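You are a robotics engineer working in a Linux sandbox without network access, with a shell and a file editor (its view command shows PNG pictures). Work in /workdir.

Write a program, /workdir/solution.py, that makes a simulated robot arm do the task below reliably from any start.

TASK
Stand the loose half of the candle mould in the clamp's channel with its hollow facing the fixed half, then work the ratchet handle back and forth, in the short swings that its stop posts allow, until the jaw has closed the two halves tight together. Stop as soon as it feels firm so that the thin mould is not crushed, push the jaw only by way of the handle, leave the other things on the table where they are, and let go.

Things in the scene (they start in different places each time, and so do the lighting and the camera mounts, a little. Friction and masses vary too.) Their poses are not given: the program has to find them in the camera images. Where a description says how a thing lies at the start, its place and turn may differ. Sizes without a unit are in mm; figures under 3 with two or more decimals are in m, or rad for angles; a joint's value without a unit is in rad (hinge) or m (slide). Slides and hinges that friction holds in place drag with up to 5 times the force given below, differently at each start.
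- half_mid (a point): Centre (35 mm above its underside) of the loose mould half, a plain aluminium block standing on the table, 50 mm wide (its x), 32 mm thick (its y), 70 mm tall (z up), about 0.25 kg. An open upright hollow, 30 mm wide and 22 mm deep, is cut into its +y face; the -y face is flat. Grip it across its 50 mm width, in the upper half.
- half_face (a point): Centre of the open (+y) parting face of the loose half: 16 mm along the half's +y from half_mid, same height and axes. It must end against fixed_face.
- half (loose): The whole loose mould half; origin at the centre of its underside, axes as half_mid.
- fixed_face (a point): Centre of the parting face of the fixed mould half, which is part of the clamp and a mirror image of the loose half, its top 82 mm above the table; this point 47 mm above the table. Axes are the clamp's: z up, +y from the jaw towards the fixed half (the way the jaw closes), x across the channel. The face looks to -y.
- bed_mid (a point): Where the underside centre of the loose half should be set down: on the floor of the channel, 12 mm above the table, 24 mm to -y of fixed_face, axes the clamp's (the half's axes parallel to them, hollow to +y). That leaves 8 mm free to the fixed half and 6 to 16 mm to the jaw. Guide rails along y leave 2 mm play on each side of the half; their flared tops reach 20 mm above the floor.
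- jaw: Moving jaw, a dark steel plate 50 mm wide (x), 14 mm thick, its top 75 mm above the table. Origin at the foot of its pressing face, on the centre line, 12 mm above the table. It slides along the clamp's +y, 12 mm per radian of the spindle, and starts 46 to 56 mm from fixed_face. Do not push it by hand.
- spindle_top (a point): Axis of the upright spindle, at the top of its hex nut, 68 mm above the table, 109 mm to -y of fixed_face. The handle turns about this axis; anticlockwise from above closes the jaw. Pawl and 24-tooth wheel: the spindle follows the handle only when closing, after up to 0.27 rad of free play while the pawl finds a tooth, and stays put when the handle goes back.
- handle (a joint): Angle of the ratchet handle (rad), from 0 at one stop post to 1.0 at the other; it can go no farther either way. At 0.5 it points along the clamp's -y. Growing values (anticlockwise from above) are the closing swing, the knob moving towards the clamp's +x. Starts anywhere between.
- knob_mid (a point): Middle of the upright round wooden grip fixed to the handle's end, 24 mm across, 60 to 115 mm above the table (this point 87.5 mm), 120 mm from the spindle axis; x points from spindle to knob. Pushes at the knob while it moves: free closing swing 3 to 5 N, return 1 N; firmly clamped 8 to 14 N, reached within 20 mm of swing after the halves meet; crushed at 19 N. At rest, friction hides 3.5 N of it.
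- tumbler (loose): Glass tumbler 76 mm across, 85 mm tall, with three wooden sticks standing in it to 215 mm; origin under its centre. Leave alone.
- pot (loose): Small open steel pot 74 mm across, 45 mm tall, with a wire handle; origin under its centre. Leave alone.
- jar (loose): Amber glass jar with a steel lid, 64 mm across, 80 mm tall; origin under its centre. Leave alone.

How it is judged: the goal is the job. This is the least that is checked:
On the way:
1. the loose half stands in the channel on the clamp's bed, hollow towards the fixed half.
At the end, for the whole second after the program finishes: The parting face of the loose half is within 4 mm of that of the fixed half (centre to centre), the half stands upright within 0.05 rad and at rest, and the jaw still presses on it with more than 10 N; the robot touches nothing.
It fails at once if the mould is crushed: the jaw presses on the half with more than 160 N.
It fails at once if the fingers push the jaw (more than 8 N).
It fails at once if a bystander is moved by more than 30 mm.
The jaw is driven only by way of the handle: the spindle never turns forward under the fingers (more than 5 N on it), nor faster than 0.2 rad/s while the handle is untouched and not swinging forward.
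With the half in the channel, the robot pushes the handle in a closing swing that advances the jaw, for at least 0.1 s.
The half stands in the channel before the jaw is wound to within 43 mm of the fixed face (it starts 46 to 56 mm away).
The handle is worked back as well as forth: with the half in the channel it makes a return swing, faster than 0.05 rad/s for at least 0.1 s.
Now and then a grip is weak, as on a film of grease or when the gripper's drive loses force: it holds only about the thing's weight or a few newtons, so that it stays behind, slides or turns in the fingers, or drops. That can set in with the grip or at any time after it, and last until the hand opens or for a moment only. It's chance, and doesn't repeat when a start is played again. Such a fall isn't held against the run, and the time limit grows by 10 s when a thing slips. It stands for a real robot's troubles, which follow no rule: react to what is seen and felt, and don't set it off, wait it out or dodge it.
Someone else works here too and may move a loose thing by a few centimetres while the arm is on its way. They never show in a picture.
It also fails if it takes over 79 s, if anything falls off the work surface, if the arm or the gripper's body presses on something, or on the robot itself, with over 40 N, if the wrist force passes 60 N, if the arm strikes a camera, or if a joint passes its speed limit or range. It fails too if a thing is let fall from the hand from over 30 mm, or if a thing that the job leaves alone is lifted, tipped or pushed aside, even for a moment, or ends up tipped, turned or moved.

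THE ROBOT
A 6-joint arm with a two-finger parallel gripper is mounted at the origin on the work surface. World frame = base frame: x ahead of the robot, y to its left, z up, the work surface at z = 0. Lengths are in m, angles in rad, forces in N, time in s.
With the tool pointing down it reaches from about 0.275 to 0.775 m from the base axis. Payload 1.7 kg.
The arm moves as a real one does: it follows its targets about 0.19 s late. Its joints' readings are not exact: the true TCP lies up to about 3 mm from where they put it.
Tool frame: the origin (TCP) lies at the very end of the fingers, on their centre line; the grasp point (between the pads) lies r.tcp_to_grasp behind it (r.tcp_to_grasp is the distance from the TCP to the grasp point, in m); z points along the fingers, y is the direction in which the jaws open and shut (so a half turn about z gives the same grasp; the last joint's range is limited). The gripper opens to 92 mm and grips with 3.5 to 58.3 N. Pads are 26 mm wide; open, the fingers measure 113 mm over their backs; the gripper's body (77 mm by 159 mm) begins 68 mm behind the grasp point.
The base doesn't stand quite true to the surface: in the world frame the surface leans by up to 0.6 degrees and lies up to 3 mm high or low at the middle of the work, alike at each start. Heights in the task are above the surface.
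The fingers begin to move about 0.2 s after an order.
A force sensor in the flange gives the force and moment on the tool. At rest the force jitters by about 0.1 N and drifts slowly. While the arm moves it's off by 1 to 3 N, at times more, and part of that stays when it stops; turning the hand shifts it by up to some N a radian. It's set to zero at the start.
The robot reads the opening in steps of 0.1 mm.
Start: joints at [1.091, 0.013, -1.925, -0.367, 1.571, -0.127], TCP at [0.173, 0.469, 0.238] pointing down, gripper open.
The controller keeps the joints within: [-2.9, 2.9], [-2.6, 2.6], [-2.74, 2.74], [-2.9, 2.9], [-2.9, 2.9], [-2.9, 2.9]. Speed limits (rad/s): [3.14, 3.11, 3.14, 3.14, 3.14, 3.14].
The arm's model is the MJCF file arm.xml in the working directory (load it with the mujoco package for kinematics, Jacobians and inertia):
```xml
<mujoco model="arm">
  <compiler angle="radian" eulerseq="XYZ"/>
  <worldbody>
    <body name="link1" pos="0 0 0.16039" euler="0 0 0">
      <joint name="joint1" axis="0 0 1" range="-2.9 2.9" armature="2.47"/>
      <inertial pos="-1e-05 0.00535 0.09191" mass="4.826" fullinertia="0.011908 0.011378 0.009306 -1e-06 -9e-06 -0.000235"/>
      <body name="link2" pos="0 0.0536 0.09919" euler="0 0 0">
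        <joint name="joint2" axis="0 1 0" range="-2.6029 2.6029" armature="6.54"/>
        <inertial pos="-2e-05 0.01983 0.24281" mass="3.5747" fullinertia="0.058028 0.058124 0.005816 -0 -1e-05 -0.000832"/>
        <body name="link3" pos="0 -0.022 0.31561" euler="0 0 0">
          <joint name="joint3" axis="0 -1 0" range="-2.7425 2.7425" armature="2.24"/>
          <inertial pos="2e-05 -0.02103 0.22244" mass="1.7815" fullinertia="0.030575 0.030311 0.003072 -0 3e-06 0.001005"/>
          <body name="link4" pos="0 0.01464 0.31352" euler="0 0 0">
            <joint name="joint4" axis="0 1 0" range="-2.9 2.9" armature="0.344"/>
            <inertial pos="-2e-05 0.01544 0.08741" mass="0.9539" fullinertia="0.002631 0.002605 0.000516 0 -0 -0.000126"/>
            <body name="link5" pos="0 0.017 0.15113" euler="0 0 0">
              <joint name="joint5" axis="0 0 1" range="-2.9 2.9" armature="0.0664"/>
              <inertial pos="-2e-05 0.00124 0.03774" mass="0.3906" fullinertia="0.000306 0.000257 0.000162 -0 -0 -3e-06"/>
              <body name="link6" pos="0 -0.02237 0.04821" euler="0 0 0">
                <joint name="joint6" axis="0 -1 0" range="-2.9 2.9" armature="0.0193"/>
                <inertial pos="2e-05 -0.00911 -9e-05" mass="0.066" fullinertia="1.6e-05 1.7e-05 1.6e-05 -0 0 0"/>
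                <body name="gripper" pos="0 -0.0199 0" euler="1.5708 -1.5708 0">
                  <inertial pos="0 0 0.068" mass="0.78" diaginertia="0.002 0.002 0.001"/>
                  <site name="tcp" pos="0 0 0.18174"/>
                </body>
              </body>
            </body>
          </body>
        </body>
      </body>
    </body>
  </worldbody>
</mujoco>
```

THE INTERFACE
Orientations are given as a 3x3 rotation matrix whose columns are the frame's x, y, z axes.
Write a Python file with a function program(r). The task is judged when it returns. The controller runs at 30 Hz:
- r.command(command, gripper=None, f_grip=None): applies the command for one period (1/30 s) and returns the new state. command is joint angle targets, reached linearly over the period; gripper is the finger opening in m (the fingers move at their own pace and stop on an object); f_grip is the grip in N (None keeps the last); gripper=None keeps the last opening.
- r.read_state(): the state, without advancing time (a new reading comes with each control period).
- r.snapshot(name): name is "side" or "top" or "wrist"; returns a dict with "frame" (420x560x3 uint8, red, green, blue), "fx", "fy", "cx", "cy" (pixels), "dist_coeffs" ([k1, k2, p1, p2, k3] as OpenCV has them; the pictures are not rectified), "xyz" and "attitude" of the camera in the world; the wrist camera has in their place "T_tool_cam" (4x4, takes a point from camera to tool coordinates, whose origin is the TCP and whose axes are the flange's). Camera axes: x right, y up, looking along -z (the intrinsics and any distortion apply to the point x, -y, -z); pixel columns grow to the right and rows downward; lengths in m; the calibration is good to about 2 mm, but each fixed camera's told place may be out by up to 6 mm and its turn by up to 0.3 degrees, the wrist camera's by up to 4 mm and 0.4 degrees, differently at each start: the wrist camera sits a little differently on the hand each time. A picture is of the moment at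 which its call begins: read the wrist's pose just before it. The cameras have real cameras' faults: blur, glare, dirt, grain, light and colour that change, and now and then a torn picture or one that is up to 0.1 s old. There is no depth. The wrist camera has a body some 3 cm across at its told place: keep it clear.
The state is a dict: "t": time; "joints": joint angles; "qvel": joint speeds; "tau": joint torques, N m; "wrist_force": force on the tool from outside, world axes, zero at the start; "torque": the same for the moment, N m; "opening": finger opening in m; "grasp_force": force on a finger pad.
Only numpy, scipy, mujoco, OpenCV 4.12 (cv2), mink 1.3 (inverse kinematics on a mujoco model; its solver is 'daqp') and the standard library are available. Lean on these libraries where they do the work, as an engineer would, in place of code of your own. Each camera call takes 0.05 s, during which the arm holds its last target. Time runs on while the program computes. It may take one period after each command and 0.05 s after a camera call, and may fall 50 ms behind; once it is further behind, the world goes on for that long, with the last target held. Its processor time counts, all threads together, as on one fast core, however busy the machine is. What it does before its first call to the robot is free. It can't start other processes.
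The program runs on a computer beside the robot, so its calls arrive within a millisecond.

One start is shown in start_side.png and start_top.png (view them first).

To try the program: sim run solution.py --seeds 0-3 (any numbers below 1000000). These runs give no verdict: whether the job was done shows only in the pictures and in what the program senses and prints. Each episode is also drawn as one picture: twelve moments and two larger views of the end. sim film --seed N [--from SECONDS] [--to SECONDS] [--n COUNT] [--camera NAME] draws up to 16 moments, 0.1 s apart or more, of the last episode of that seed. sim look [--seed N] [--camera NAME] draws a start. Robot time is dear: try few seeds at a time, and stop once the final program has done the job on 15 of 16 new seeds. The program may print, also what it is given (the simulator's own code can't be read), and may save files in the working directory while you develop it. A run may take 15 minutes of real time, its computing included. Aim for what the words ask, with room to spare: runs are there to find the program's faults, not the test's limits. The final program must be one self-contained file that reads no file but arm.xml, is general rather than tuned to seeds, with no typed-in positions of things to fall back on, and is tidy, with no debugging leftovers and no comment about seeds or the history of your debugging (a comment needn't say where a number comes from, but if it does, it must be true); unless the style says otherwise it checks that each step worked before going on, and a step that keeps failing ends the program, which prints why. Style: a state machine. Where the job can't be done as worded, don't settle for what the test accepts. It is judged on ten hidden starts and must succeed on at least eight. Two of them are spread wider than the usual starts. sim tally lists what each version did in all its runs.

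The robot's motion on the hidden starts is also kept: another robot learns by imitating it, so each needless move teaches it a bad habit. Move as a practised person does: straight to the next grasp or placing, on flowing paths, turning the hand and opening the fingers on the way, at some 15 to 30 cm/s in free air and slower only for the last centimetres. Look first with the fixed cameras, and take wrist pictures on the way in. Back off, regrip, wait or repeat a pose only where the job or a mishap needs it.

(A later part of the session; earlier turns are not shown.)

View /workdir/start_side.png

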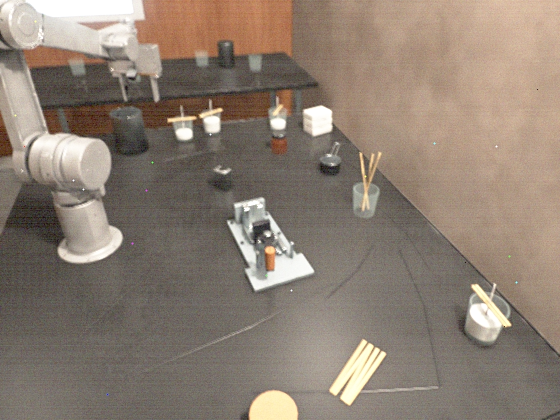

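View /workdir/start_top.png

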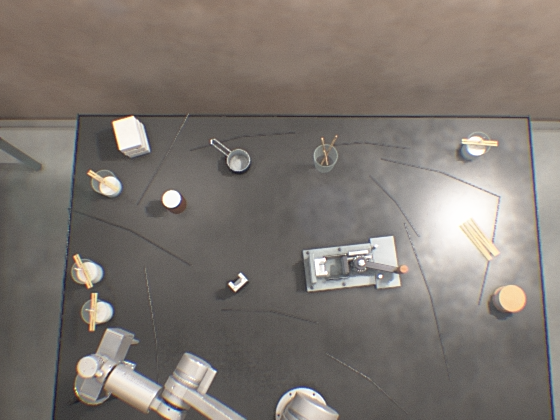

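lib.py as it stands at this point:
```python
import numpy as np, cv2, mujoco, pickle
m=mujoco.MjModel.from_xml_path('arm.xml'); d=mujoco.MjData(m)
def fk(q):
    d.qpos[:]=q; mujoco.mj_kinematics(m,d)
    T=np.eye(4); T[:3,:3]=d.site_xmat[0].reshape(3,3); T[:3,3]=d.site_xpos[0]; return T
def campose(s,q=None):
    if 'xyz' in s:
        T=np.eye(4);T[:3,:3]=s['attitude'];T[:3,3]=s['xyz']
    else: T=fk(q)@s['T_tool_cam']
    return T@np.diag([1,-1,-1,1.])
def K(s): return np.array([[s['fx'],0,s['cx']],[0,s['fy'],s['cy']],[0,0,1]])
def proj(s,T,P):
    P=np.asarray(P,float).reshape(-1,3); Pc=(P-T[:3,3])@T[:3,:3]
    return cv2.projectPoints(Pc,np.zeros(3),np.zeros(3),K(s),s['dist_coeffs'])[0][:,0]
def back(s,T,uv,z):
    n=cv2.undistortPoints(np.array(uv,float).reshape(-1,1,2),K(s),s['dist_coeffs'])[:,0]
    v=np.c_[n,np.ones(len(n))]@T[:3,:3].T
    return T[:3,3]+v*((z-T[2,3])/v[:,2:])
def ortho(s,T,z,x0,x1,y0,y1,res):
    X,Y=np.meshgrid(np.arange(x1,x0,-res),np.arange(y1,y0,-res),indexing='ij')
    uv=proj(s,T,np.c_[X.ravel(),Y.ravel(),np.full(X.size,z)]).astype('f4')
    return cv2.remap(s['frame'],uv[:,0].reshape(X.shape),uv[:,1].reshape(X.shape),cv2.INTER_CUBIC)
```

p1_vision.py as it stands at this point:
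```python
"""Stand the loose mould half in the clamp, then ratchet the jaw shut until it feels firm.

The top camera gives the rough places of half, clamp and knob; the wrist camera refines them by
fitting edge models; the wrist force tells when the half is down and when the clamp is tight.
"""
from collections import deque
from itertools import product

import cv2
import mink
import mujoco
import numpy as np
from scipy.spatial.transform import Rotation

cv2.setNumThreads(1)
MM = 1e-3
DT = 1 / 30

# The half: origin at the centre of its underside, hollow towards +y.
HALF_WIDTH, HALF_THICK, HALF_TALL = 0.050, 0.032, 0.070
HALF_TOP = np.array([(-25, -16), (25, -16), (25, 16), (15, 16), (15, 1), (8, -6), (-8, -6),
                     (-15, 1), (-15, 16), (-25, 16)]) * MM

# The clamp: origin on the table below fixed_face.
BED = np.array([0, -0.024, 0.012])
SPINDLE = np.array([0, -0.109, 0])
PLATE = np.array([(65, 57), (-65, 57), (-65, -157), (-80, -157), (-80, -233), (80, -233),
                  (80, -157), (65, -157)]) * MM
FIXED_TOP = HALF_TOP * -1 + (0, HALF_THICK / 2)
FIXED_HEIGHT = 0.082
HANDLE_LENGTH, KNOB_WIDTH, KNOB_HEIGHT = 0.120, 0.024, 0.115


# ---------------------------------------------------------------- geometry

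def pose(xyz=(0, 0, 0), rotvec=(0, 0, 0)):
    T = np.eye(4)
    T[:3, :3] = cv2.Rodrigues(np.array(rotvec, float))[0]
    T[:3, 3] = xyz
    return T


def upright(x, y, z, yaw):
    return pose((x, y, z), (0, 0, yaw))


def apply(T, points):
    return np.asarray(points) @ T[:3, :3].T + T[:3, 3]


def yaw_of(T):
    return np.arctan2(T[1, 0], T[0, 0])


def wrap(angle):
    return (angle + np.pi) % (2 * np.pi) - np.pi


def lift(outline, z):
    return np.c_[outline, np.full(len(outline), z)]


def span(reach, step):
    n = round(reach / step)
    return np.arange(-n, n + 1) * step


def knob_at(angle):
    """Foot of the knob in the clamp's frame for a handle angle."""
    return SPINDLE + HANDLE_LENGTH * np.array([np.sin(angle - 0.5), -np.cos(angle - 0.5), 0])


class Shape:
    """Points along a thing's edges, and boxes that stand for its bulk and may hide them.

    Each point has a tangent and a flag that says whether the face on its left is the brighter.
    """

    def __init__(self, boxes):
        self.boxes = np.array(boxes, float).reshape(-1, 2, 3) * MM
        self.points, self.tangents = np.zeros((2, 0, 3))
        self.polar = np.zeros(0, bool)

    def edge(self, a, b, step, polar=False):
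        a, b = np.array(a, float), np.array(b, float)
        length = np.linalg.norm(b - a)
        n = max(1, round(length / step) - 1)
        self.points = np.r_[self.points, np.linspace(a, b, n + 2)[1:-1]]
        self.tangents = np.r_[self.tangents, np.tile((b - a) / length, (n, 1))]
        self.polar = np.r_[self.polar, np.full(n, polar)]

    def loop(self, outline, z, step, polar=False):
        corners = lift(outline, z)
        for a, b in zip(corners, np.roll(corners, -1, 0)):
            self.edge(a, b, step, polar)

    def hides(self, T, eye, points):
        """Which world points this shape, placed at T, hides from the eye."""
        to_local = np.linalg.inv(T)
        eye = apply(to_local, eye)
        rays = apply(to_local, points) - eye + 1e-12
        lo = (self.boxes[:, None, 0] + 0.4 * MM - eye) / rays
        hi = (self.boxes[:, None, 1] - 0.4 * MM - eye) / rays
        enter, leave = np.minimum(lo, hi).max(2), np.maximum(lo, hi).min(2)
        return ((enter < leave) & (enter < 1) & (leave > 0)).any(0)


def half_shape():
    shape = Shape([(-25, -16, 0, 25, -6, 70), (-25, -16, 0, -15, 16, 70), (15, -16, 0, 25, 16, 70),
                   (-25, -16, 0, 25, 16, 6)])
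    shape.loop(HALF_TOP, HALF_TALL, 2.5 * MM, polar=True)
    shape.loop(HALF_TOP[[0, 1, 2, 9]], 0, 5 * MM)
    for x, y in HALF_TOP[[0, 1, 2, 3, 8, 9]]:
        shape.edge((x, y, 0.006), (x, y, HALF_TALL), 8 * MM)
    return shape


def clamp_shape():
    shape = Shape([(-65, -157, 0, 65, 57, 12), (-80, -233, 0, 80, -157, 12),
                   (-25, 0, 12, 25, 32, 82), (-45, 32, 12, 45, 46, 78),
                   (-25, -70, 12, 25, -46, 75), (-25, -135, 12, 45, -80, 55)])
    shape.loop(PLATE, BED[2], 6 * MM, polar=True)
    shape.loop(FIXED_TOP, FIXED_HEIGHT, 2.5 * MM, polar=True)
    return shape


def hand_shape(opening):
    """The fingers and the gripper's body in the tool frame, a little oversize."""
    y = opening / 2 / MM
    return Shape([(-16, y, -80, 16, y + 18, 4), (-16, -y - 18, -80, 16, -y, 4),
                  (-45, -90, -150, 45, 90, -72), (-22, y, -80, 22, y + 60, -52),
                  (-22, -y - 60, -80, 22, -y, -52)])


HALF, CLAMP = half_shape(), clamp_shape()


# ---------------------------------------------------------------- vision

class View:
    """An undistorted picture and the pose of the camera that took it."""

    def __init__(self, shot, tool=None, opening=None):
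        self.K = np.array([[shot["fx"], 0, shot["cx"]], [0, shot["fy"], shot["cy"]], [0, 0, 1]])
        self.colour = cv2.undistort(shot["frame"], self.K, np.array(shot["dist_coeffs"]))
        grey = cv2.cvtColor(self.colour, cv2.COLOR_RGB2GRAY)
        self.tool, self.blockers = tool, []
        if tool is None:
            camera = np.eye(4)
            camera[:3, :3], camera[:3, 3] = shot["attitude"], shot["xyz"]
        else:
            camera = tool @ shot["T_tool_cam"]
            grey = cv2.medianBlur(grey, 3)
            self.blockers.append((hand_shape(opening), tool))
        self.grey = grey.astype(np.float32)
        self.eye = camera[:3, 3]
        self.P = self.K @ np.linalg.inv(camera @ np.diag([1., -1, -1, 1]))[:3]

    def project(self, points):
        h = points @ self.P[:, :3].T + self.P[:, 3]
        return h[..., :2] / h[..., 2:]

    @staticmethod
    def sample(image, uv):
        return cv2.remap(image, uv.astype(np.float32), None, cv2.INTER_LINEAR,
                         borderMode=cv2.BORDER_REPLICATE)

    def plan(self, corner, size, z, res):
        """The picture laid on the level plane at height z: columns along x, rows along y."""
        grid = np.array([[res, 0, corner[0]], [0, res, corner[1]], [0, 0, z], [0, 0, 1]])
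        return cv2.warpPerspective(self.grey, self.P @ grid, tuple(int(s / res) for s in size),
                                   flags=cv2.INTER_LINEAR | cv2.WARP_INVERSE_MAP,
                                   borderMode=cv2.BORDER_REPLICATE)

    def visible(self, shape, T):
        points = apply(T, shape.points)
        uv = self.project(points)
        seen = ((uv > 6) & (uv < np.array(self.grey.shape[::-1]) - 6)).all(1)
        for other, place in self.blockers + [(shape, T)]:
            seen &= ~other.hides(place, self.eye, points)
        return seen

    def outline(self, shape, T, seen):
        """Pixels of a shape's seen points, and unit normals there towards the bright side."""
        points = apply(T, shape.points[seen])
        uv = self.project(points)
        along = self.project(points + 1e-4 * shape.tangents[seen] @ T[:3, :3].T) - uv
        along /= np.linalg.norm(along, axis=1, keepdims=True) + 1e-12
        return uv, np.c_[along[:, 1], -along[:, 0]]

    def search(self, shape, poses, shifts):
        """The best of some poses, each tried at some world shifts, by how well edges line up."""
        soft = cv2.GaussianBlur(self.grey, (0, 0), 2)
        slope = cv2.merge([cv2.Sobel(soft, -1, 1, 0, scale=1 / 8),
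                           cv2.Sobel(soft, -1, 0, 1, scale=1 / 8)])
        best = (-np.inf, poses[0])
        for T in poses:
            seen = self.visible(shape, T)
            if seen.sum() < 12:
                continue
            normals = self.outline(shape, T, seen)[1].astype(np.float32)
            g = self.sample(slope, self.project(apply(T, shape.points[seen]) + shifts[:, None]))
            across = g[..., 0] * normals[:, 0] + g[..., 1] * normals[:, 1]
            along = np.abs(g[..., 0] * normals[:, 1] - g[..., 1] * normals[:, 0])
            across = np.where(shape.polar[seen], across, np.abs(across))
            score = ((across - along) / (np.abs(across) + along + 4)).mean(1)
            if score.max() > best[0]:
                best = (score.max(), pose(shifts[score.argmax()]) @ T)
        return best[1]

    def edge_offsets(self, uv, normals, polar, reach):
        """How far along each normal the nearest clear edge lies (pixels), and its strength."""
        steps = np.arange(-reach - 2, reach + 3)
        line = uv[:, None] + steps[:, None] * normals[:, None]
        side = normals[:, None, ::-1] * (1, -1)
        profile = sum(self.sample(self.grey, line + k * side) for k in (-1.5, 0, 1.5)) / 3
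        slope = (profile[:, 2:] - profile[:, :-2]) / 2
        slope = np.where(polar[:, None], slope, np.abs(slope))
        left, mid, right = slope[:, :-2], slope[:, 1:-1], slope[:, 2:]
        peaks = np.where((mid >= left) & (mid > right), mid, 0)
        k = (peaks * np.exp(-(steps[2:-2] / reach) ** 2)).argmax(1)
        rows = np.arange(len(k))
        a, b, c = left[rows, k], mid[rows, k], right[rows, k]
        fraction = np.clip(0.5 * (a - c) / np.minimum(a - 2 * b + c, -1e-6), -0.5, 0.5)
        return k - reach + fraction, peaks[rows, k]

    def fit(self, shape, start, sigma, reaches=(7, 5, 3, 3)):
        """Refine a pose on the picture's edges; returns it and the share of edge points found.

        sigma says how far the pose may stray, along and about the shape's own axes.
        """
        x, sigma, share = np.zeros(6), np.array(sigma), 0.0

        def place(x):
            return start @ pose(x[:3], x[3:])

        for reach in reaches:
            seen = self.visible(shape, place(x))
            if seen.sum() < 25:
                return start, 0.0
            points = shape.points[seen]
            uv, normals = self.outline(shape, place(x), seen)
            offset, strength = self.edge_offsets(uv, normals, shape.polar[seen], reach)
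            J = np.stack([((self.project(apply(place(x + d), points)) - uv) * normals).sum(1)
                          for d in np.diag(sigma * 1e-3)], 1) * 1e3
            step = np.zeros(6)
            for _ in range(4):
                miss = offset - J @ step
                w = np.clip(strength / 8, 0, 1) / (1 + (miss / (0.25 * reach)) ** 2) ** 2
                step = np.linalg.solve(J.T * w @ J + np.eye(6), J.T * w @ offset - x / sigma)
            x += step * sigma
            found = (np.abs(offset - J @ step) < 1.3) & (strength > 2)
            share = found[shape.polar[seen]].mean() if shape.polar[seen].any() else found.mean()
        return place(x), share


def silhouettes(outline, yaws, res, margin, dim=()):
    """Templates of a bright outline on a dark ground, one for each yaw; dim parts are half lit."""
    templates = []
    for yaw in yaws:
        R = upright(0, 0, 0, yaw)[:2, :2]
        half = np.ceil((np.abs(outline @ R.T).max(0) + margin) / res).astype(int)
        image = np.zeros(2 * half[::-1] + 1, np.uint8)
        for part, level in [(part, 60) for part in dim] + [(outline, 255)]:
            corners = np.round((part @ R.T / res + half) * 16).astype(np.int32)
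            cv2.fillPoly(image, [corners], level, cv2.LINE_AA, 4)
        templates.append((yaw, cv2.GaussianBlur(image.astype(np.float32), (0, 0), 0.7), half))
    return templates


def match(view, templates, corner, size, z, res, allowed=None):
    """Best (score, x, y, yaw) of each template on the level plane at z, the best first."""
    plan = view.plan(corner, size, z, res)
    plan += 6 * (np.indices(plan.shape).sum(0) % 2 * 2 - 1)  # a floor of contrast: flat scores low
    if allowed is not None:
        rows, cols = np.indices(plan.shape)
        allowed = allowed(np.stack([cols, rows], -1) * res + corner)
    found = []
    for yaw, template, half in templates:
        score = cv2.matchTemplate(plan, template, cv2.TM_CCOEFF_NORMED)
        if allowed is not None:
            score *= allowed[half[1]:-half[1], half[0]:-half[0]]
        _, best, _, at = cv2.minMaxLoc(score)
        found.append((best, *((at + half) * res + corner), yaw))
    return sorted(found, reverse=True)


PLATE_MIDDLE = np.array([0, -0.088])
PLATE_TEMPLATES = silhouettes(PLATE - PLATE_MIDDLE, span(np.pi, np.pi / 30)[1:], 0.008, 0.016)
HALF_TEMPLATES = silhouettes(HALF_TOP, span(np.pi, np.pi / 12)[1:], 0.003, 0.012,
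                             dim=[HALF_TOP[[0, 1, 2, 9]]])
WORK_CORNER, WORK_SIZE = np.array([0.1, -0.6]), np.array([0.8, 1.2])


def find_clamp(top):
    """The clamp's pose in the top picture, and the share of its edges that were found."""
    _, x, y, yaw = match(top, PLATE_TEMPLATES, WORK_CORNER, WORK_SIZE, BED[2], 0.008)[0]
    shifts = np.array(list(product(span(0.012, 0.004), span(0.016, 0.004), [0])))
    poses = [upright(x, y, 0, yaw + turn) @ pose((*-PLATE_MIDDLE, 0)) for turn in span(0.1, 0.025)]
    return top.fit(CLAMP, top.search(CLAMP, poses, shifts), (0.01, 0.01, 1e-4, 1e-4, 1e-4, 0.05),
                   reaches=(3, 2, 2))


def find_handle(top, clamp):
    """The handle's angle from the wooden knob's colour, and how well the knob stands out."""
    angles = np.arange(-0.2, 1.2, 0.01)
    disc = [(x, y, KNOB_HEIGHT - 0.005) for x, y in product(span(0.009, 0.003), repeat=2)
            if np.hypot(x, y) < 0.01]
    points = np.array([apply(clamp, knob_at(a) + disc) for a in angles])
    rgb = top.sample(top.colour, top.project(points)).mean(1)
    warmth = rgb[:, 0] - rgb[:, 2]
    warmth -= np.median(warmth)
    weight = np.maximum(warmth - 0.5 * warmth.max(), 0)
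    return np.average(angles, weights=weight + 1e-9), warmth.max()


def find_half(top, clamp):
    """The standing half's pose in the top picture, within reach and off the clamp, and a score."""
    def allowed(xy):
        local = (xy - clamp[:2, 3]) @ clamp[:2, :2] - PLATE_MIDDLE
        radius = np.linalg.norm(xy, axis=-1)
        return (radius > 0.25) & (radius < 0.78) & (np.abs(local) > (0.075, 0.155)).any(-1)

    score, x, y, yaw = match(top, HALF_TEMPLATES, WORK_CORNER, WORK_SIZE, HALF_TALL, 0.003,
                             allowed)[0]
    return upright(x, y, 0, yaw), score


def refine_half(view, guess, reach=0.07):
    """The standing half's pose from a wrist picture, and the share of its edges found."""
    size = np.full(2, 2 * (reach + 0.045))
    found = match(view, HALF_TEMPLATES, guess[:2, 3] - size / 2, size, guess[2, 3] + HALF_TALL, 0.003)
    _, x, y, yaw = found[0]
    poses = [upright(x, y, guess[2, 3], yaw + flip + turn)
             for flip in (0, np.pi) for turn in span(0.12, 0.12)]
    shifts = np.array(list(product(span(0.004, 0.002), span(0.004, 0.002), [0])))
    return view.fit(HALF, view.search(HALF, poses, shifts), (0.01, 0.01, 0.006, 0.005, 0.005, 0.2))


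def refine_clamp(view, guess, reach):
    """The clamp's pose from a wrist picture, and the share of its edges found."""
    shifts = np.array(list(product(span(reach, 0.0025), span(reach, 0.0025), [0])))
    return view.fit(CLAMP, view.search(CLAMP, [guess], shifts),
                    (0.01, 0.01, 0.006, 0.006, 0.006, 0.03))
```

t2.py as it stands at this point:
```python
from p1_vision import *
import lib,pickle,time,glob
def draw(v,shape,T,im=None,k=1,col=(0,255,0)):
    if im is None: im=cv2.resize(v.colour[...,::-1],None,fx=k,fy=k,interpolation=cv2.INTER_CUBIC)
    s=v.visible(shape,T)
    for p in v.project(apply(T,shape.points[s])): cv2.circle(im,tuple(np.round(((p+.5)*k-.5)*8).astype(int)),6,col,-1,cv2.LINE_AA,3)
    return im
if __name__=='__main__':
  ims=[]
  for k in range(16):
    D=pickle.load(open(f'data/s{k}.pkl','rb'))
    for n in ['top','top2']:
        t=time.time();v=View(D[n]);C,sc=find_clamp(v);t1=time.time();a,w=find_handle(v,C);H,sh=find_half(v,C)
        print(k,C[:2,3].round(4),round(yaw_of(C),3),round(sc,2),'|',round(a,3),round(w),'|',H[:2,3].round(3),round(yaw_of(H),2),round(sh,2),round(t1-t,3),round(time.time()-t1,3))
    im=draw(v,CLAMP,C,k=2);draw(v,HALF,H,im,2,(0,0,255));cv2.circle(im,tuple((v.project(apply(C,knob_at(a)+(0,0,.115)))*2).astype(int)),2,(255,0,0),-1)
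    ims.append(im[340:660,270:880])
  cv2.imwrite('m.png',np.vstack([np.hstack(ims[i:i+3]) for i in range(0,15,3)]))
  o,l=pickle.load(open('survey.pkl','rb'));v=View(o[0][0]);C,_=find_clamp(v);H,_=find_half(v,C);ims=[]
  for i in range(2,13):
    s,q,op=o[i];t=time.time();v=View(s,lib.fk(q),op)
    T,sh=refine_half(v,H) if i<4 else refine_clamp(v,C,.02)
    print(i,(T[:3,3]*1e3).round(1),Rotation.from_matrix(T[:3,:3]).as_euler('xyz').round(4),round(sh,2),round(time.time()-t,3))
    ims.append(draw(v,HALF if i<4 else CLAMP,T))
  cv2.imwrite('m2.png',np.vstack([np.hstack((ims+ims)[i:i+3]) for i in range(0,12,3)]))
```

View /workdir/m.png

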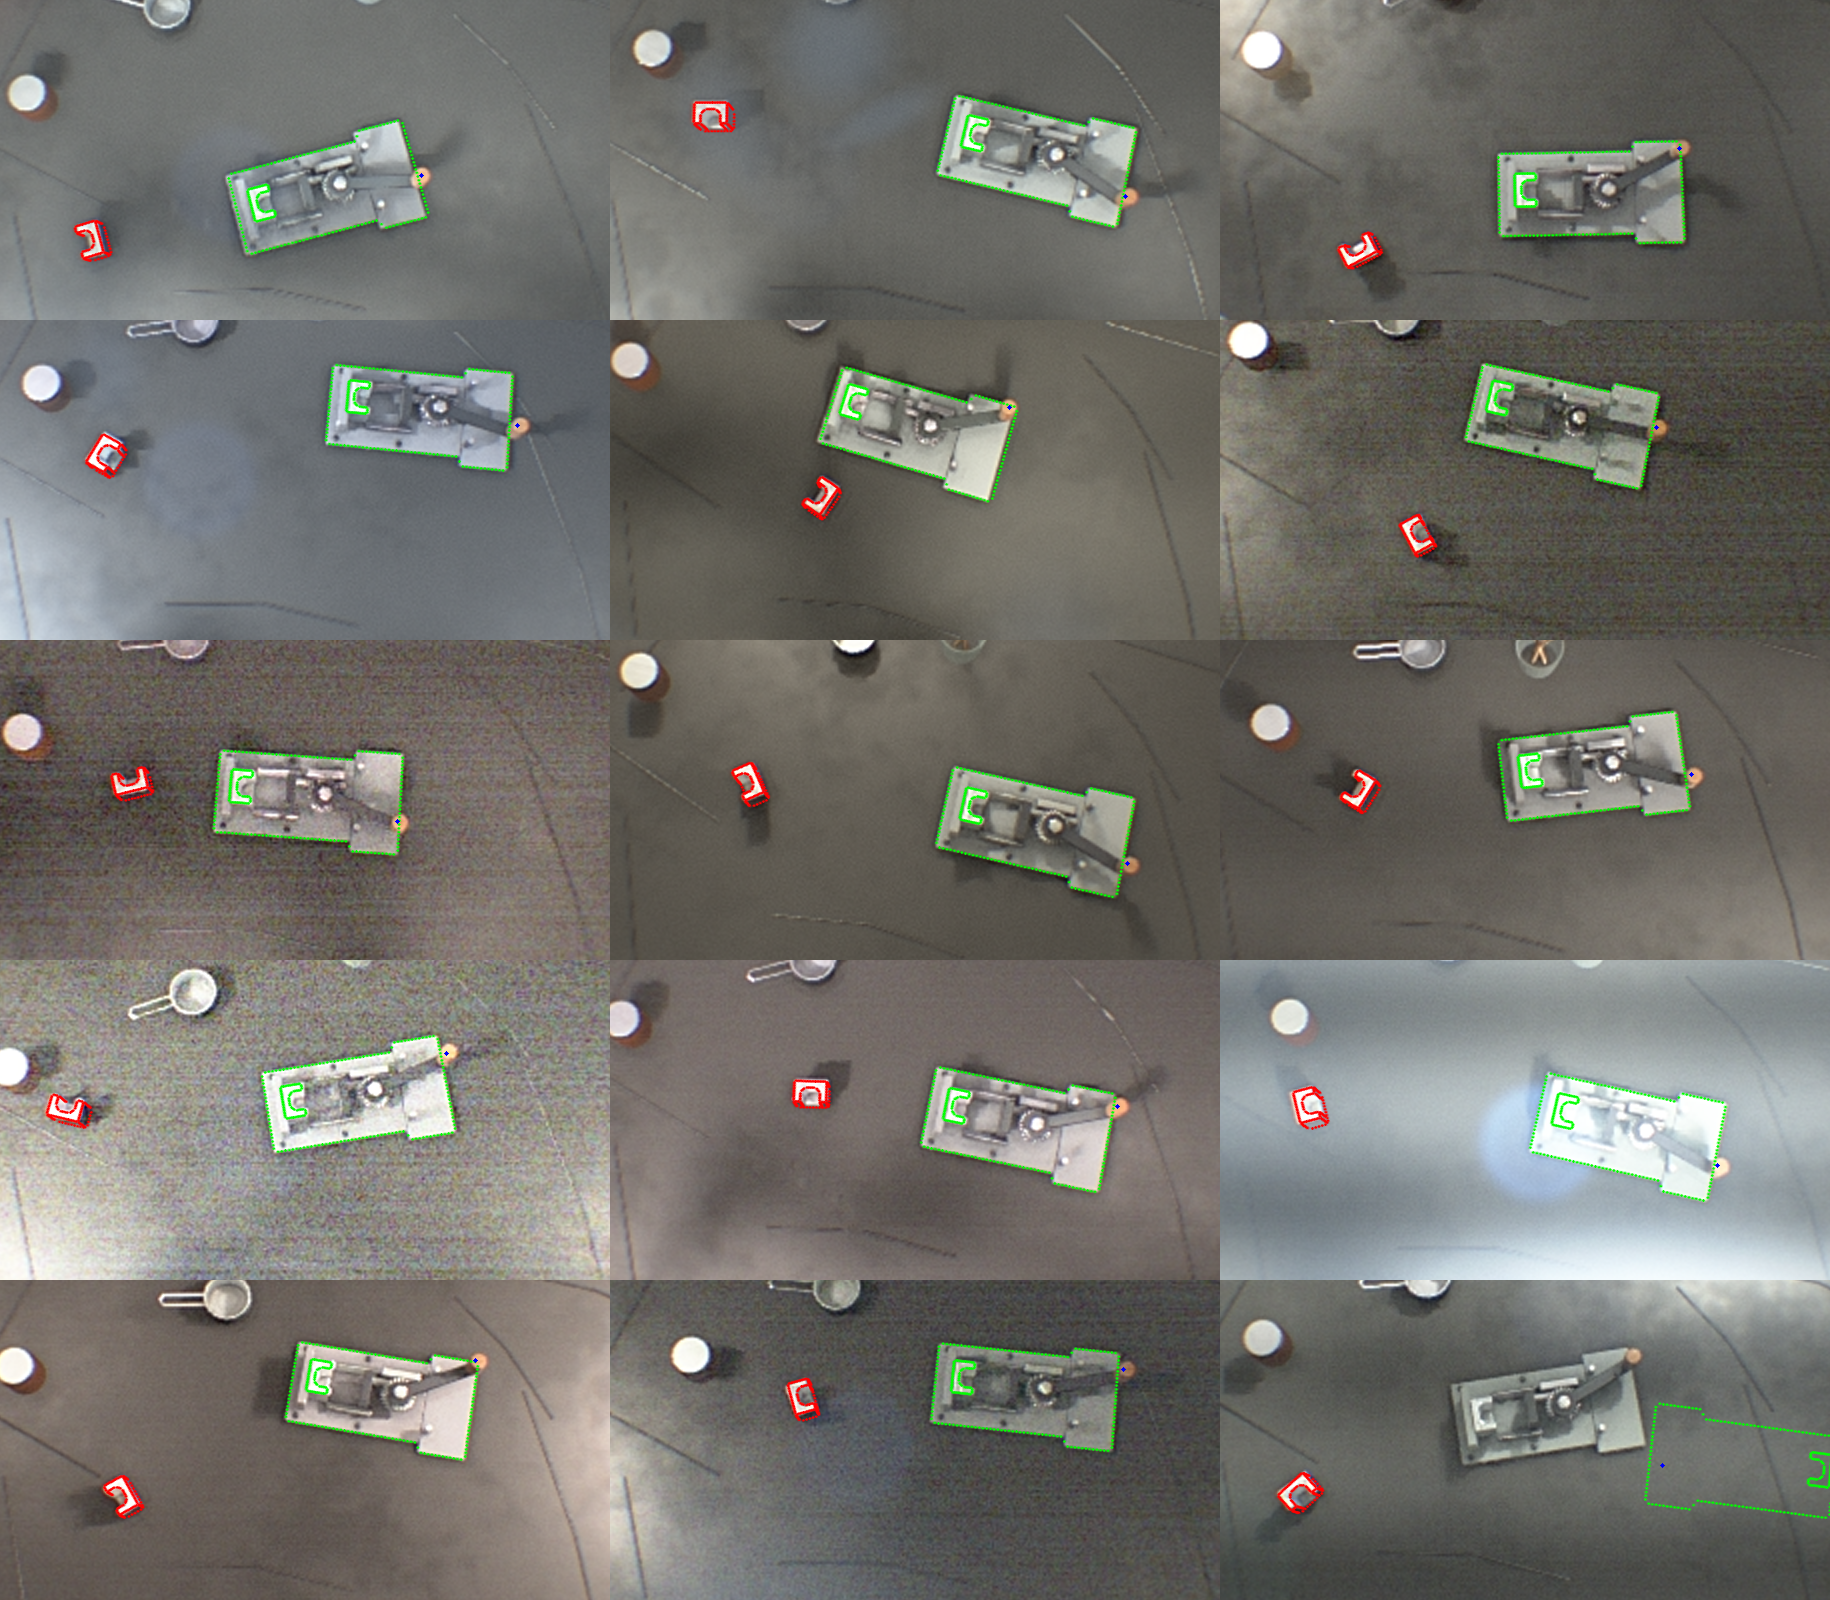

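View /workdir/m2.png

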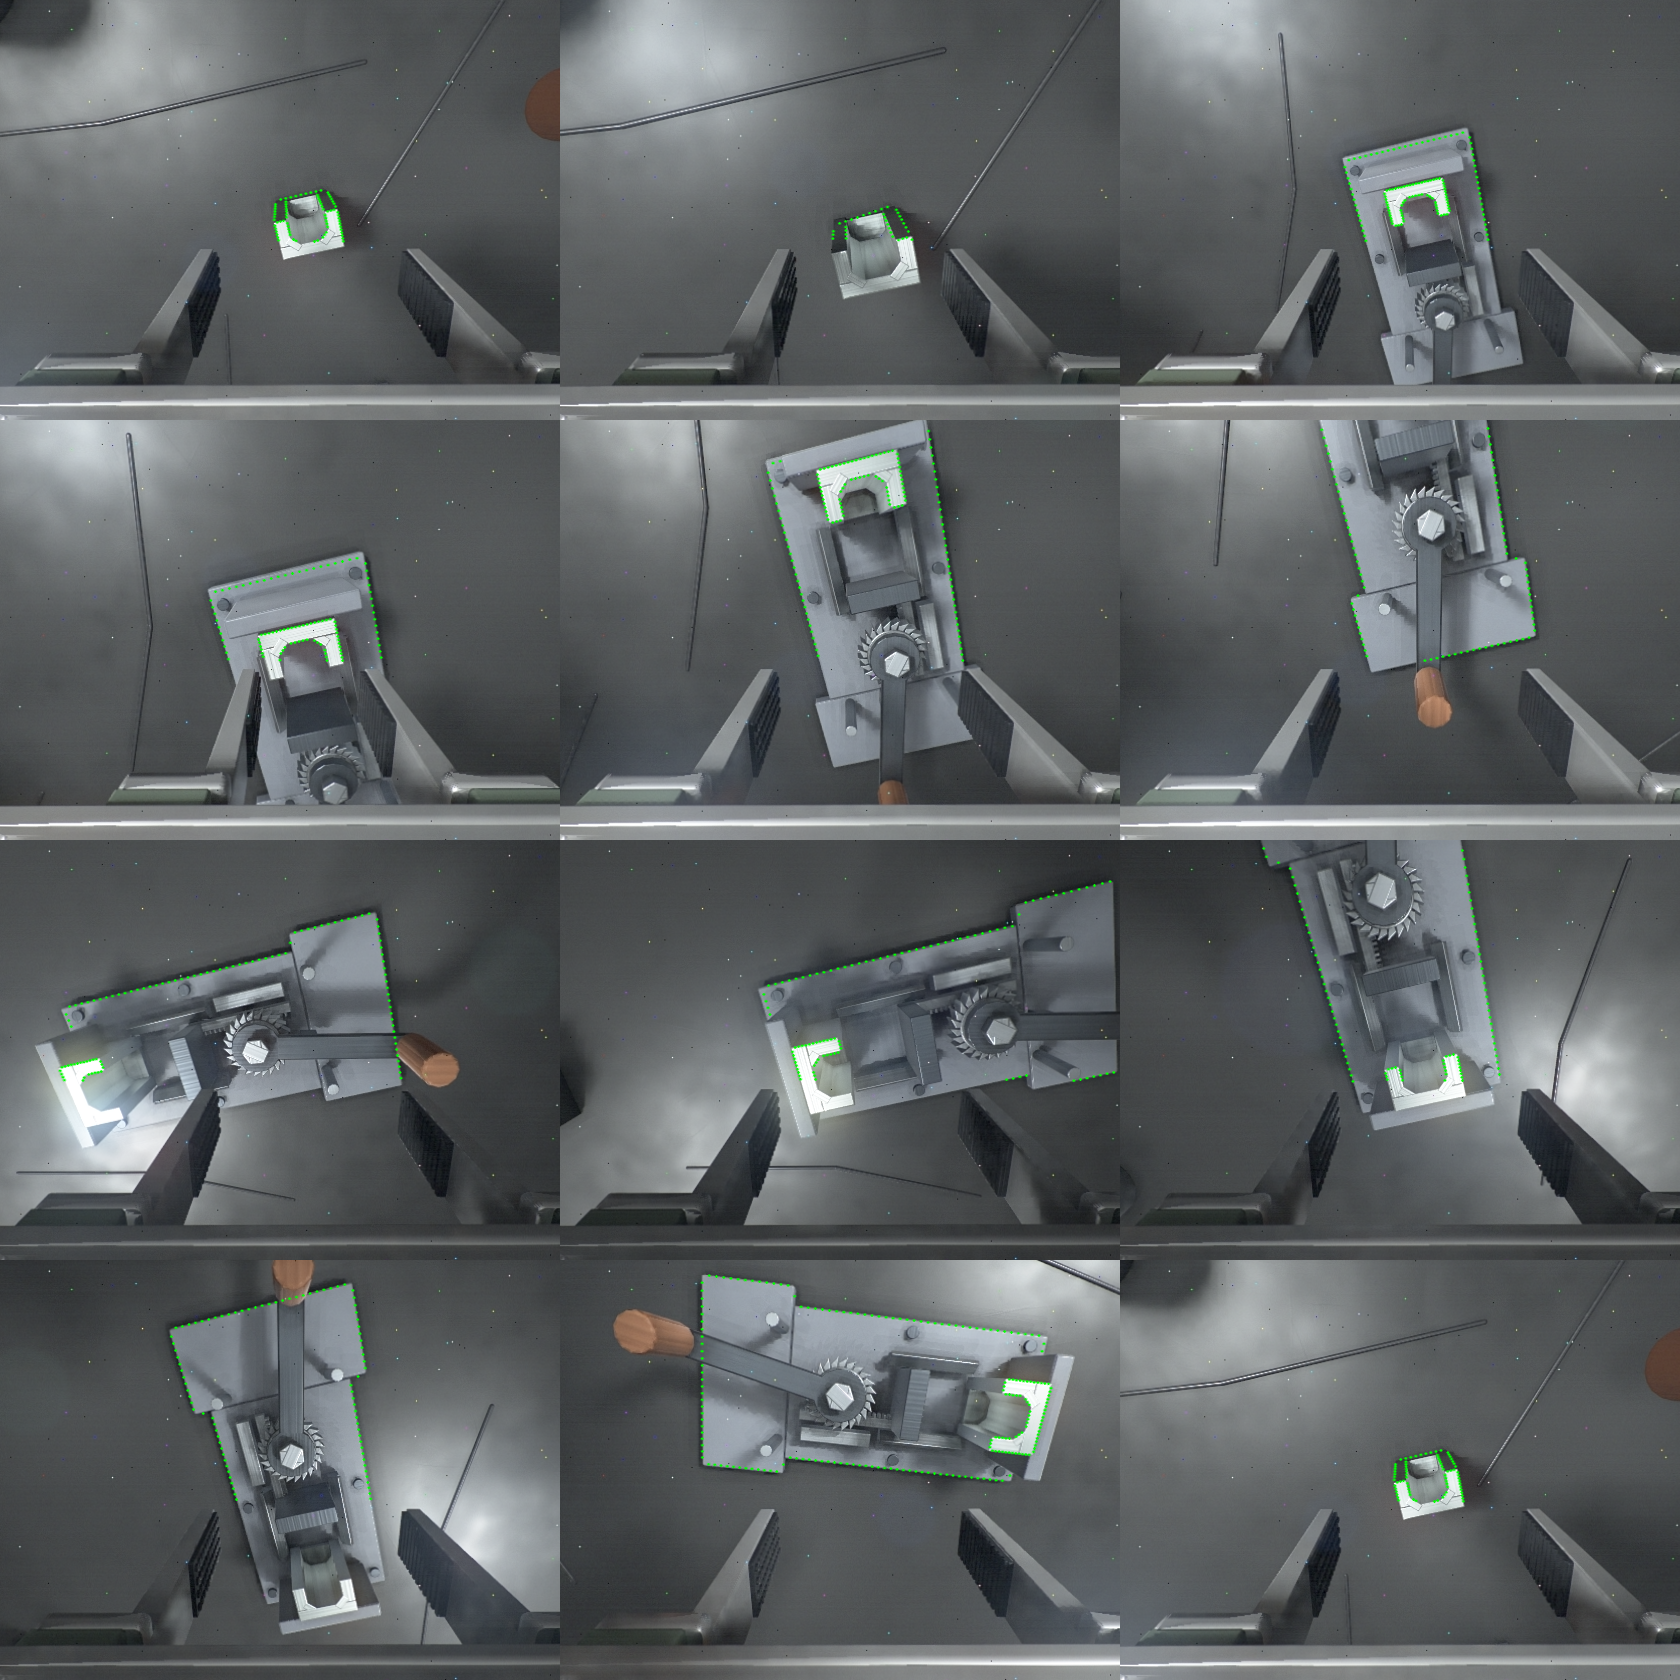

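```bash
cd /workdir; python - <<'E'
s=open('p1_vision.py').read()
s=s.replace('''                  (-45, -90, -150, 45, 90, -72), (-22, y, -80, 22, y + 60, -52),
                  (-22, -y - 60, -80, 22, -y, -52)])''','''                  (-42, -150, -150, 42, 150, -115)])''')
s=s.replace("(-16, y, -80, 16, y + 18, 4), (-16, -y - 18, -80, 16, -y, 4)","(-15, y - 1, -80, 15, y + 16, 2), (-15, -y - 16, -80, 15, 1 - y, 2)")
open('p1_vision.py','w').write(s)
E
cat > t3.py <<'E'
from p1_vision import *
import lib,pickle
from scipy.optimize import least_squares
o,l=pickle.load(open('survey.pkl','rb'));v=View(o[0][0]);C,_=find_clamp(v)
names='px py0 pj wx we wz bx by bz ch hx hd fx postx posty postz'.split()
p0=np.array([65,60,-157,80,-233,12,45,46,78,7,15,22,25,47.5,-160,64.])
def build(p):
    px,py0,pj,wx,we,wz,bx,by,bz,ch,hx,hd,fx,qx,qy,qz=p
    S=Shape(CLAMP.boxes/MM*0+CLAMP.boxes/MM); S.boxes[:2,1,2]=.008;S.boxes[2:4,1,2]-=.003
    def E(a,b,n,pol=True):
        a,b=np.array(a)*MM,np.array(b)*MM;S.edge(a,b,np.linalg.norm(b-a)/(n+1),pol)
    E((px,pj,12),(px,py0,12),30);E((px,py0,12),(-px,py0,12),20);E((-px,py0,12),(-px,pj,12),30)
    w=[(-px,pj),(-wx,pj),(-wx,we),(wx,we),(wx,pj),(px,pj)]
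    for a,b,n in zip(w,w[1:],[3,12,24,12,3]):E((*a,wz),(*b,wz),n)
    E((bx,32,bz),(bx,by,bz),3,False);E((bx,by,bz),(-bx,by,bz),16,False);E((-bx,by,bz),(-bx,32,bz),3,False)
    u=[(fx,32),(-fx,32),(-fx,0),(-hx,0),(-hx,hd-ch),(ch-hx,hd),(hx-ch,hd),(hx,hd-ch),(hx,0),(fx,0),(fx,32)]
    for a,b,n in zip(u,u[1:],[18,12,4,5,3,5,3,5,4,12]):E((*a,82),(*b,82),n)
    for cx,cy,cz,r in[(qx,qy,qz,4),(-qx,qy,qz,4)]:
        a=np.linspace(0,2*np.pi,9);c=np.c_[cx+r*np.cos(a),cy+r*np.sin(a),a*0+cz]
        for a,b in zip(c,c[1:]):E(a,b,1)
    return S
V=[View(s,lib.fk(q),op) for s,q,op in o[4:]];Ts=[refine_clamp(v,C,.02)[0] for v in V]
p=p0.copy();X=np.zeros((len(V),6))
for reach in[5,4,3,3]:
    S=build(p);obs=[]
    for v,T,x in zip(V,Ts,X):
        T=T@pose(x[:3],x[3:]);se=v.visible(S,T);uv,n=v.outline(S,T,se);of,st=v.edge_offsets(uv,n,S.polar[se],reach);obs.append((se,uv+n*of[:,None],n,np.clip(st/8,0,1)))
    def f(z):
        S=build(z[:16]);r=[]
        for v,T,x,(se,uv,n,w) in zip(V,Ts,z[16:].reshape(-1,6),obs):
            r.append(((v.project(apply(T@pose(x[:3],x[3:]),S.points[se]))-uv)*n).sum(1)*w);r.append(x/[.01,.01,.003,.005,.005,.1])
        return np.concatenate(r+[(z[:16]-p0)/10])
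    z=least_squares(f,np.r_[p,X.ravel()],loss='cauchy',f_scale=.5,x_scale=np.r_[np.ones(16),np.full(X.size,.001)],max_nfev=15).x;p=z[:16];X=z[16:].reshape(-1,6)
    print(dict(zip(names,p.round(1).tolist())))
for T,x in zip(Ts,X):
    T=T@pose(x[:3],x[3:]);print((T[:3,3]*1e3).round(1),Rotation.from_matrix(T[:3,:3]).as_euler('xyz').round(4))
E
OMP_NUM_THREADS=1 python t3.py
```

```text
{'px': 65.2, 'py0': 61.1, 'pj': -156.3, 'wx': 80.5, 'we': -231.8, 'wz': 11.7, 'bx': 44.4, 'by': 45.7, 'bz': 78.0, 'ch': 7.4, 'hx': 15.6, 'hd': 22.4, 'fx': 25.1, 'postx': 47.8, 'posty': -163.3, 'postz': 60.9}
{'px': 65.2, 'py0': 61.1, 'pj': -156.1, 'wx': 80.4, 'we': -231.4, 'wz': 11.8, 'bx': 44.4, 'by': 45.7, 'bz': 78.0, 'ch': 7.4, 'hx': 15.6, 'hd': 22.4, 'fx': 25.1, 'postx': 47.5, 'posty': -162.9, 'postz': 61.2}
{'px': 65.2, 'py0': 61.1, 'pj': -156.1, 'wx': 80.4, 'we': -231.4, 'wz': 11.8, 'bx': 44.3, 'by': 45.7, 'bz': 77.9, 'ch': 7.4, 'hx': 15.6, 'hd': 22.5, 'fx': 25.1, 'postx': 47.5, 'posty': -162.9, 'postz': 61.2}
{'px': 65.2, 'py0': 61.1, 'pj': -156.1, 'wx': 80.4, 'we': -231.4, 'wz': 11.8, 'bx': 44.3, 'by': 45.7, 'bz': 77.9, 'ch': 7.4, 'hx': 15.6, 'hd': 22.5, 'fx': 25.1, 'postx': 47.5, 'posty': -162.9, 'postz': 61.2}
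[438.5  89.2  -0.9] [-0.0011  0.006   0.2322]
[438.7  89.7  -1.4] [0.0078 0.0047 0.2336]
[438.2  89.6  -1. ] [-0.0064  0.0056  0.2319]
[437.4  90.6  -0.8] [-0.0044  0.0006  0.2316]
[439.   95.1  -1. ] [-0.0059 -0.003   0.2312]
[439.9  93.5  -1.8] [-0.0067  0.0006  0.2331]
[444.9  92.3  -1.5] [-0.0058 -0.0015  0.2307]
[444.1  93.5  -0.8] [-0.0007 -0.003   0.2313]
[443.3  88.8  -1.5] [-0.0043 -0.0029  0.2312]
```

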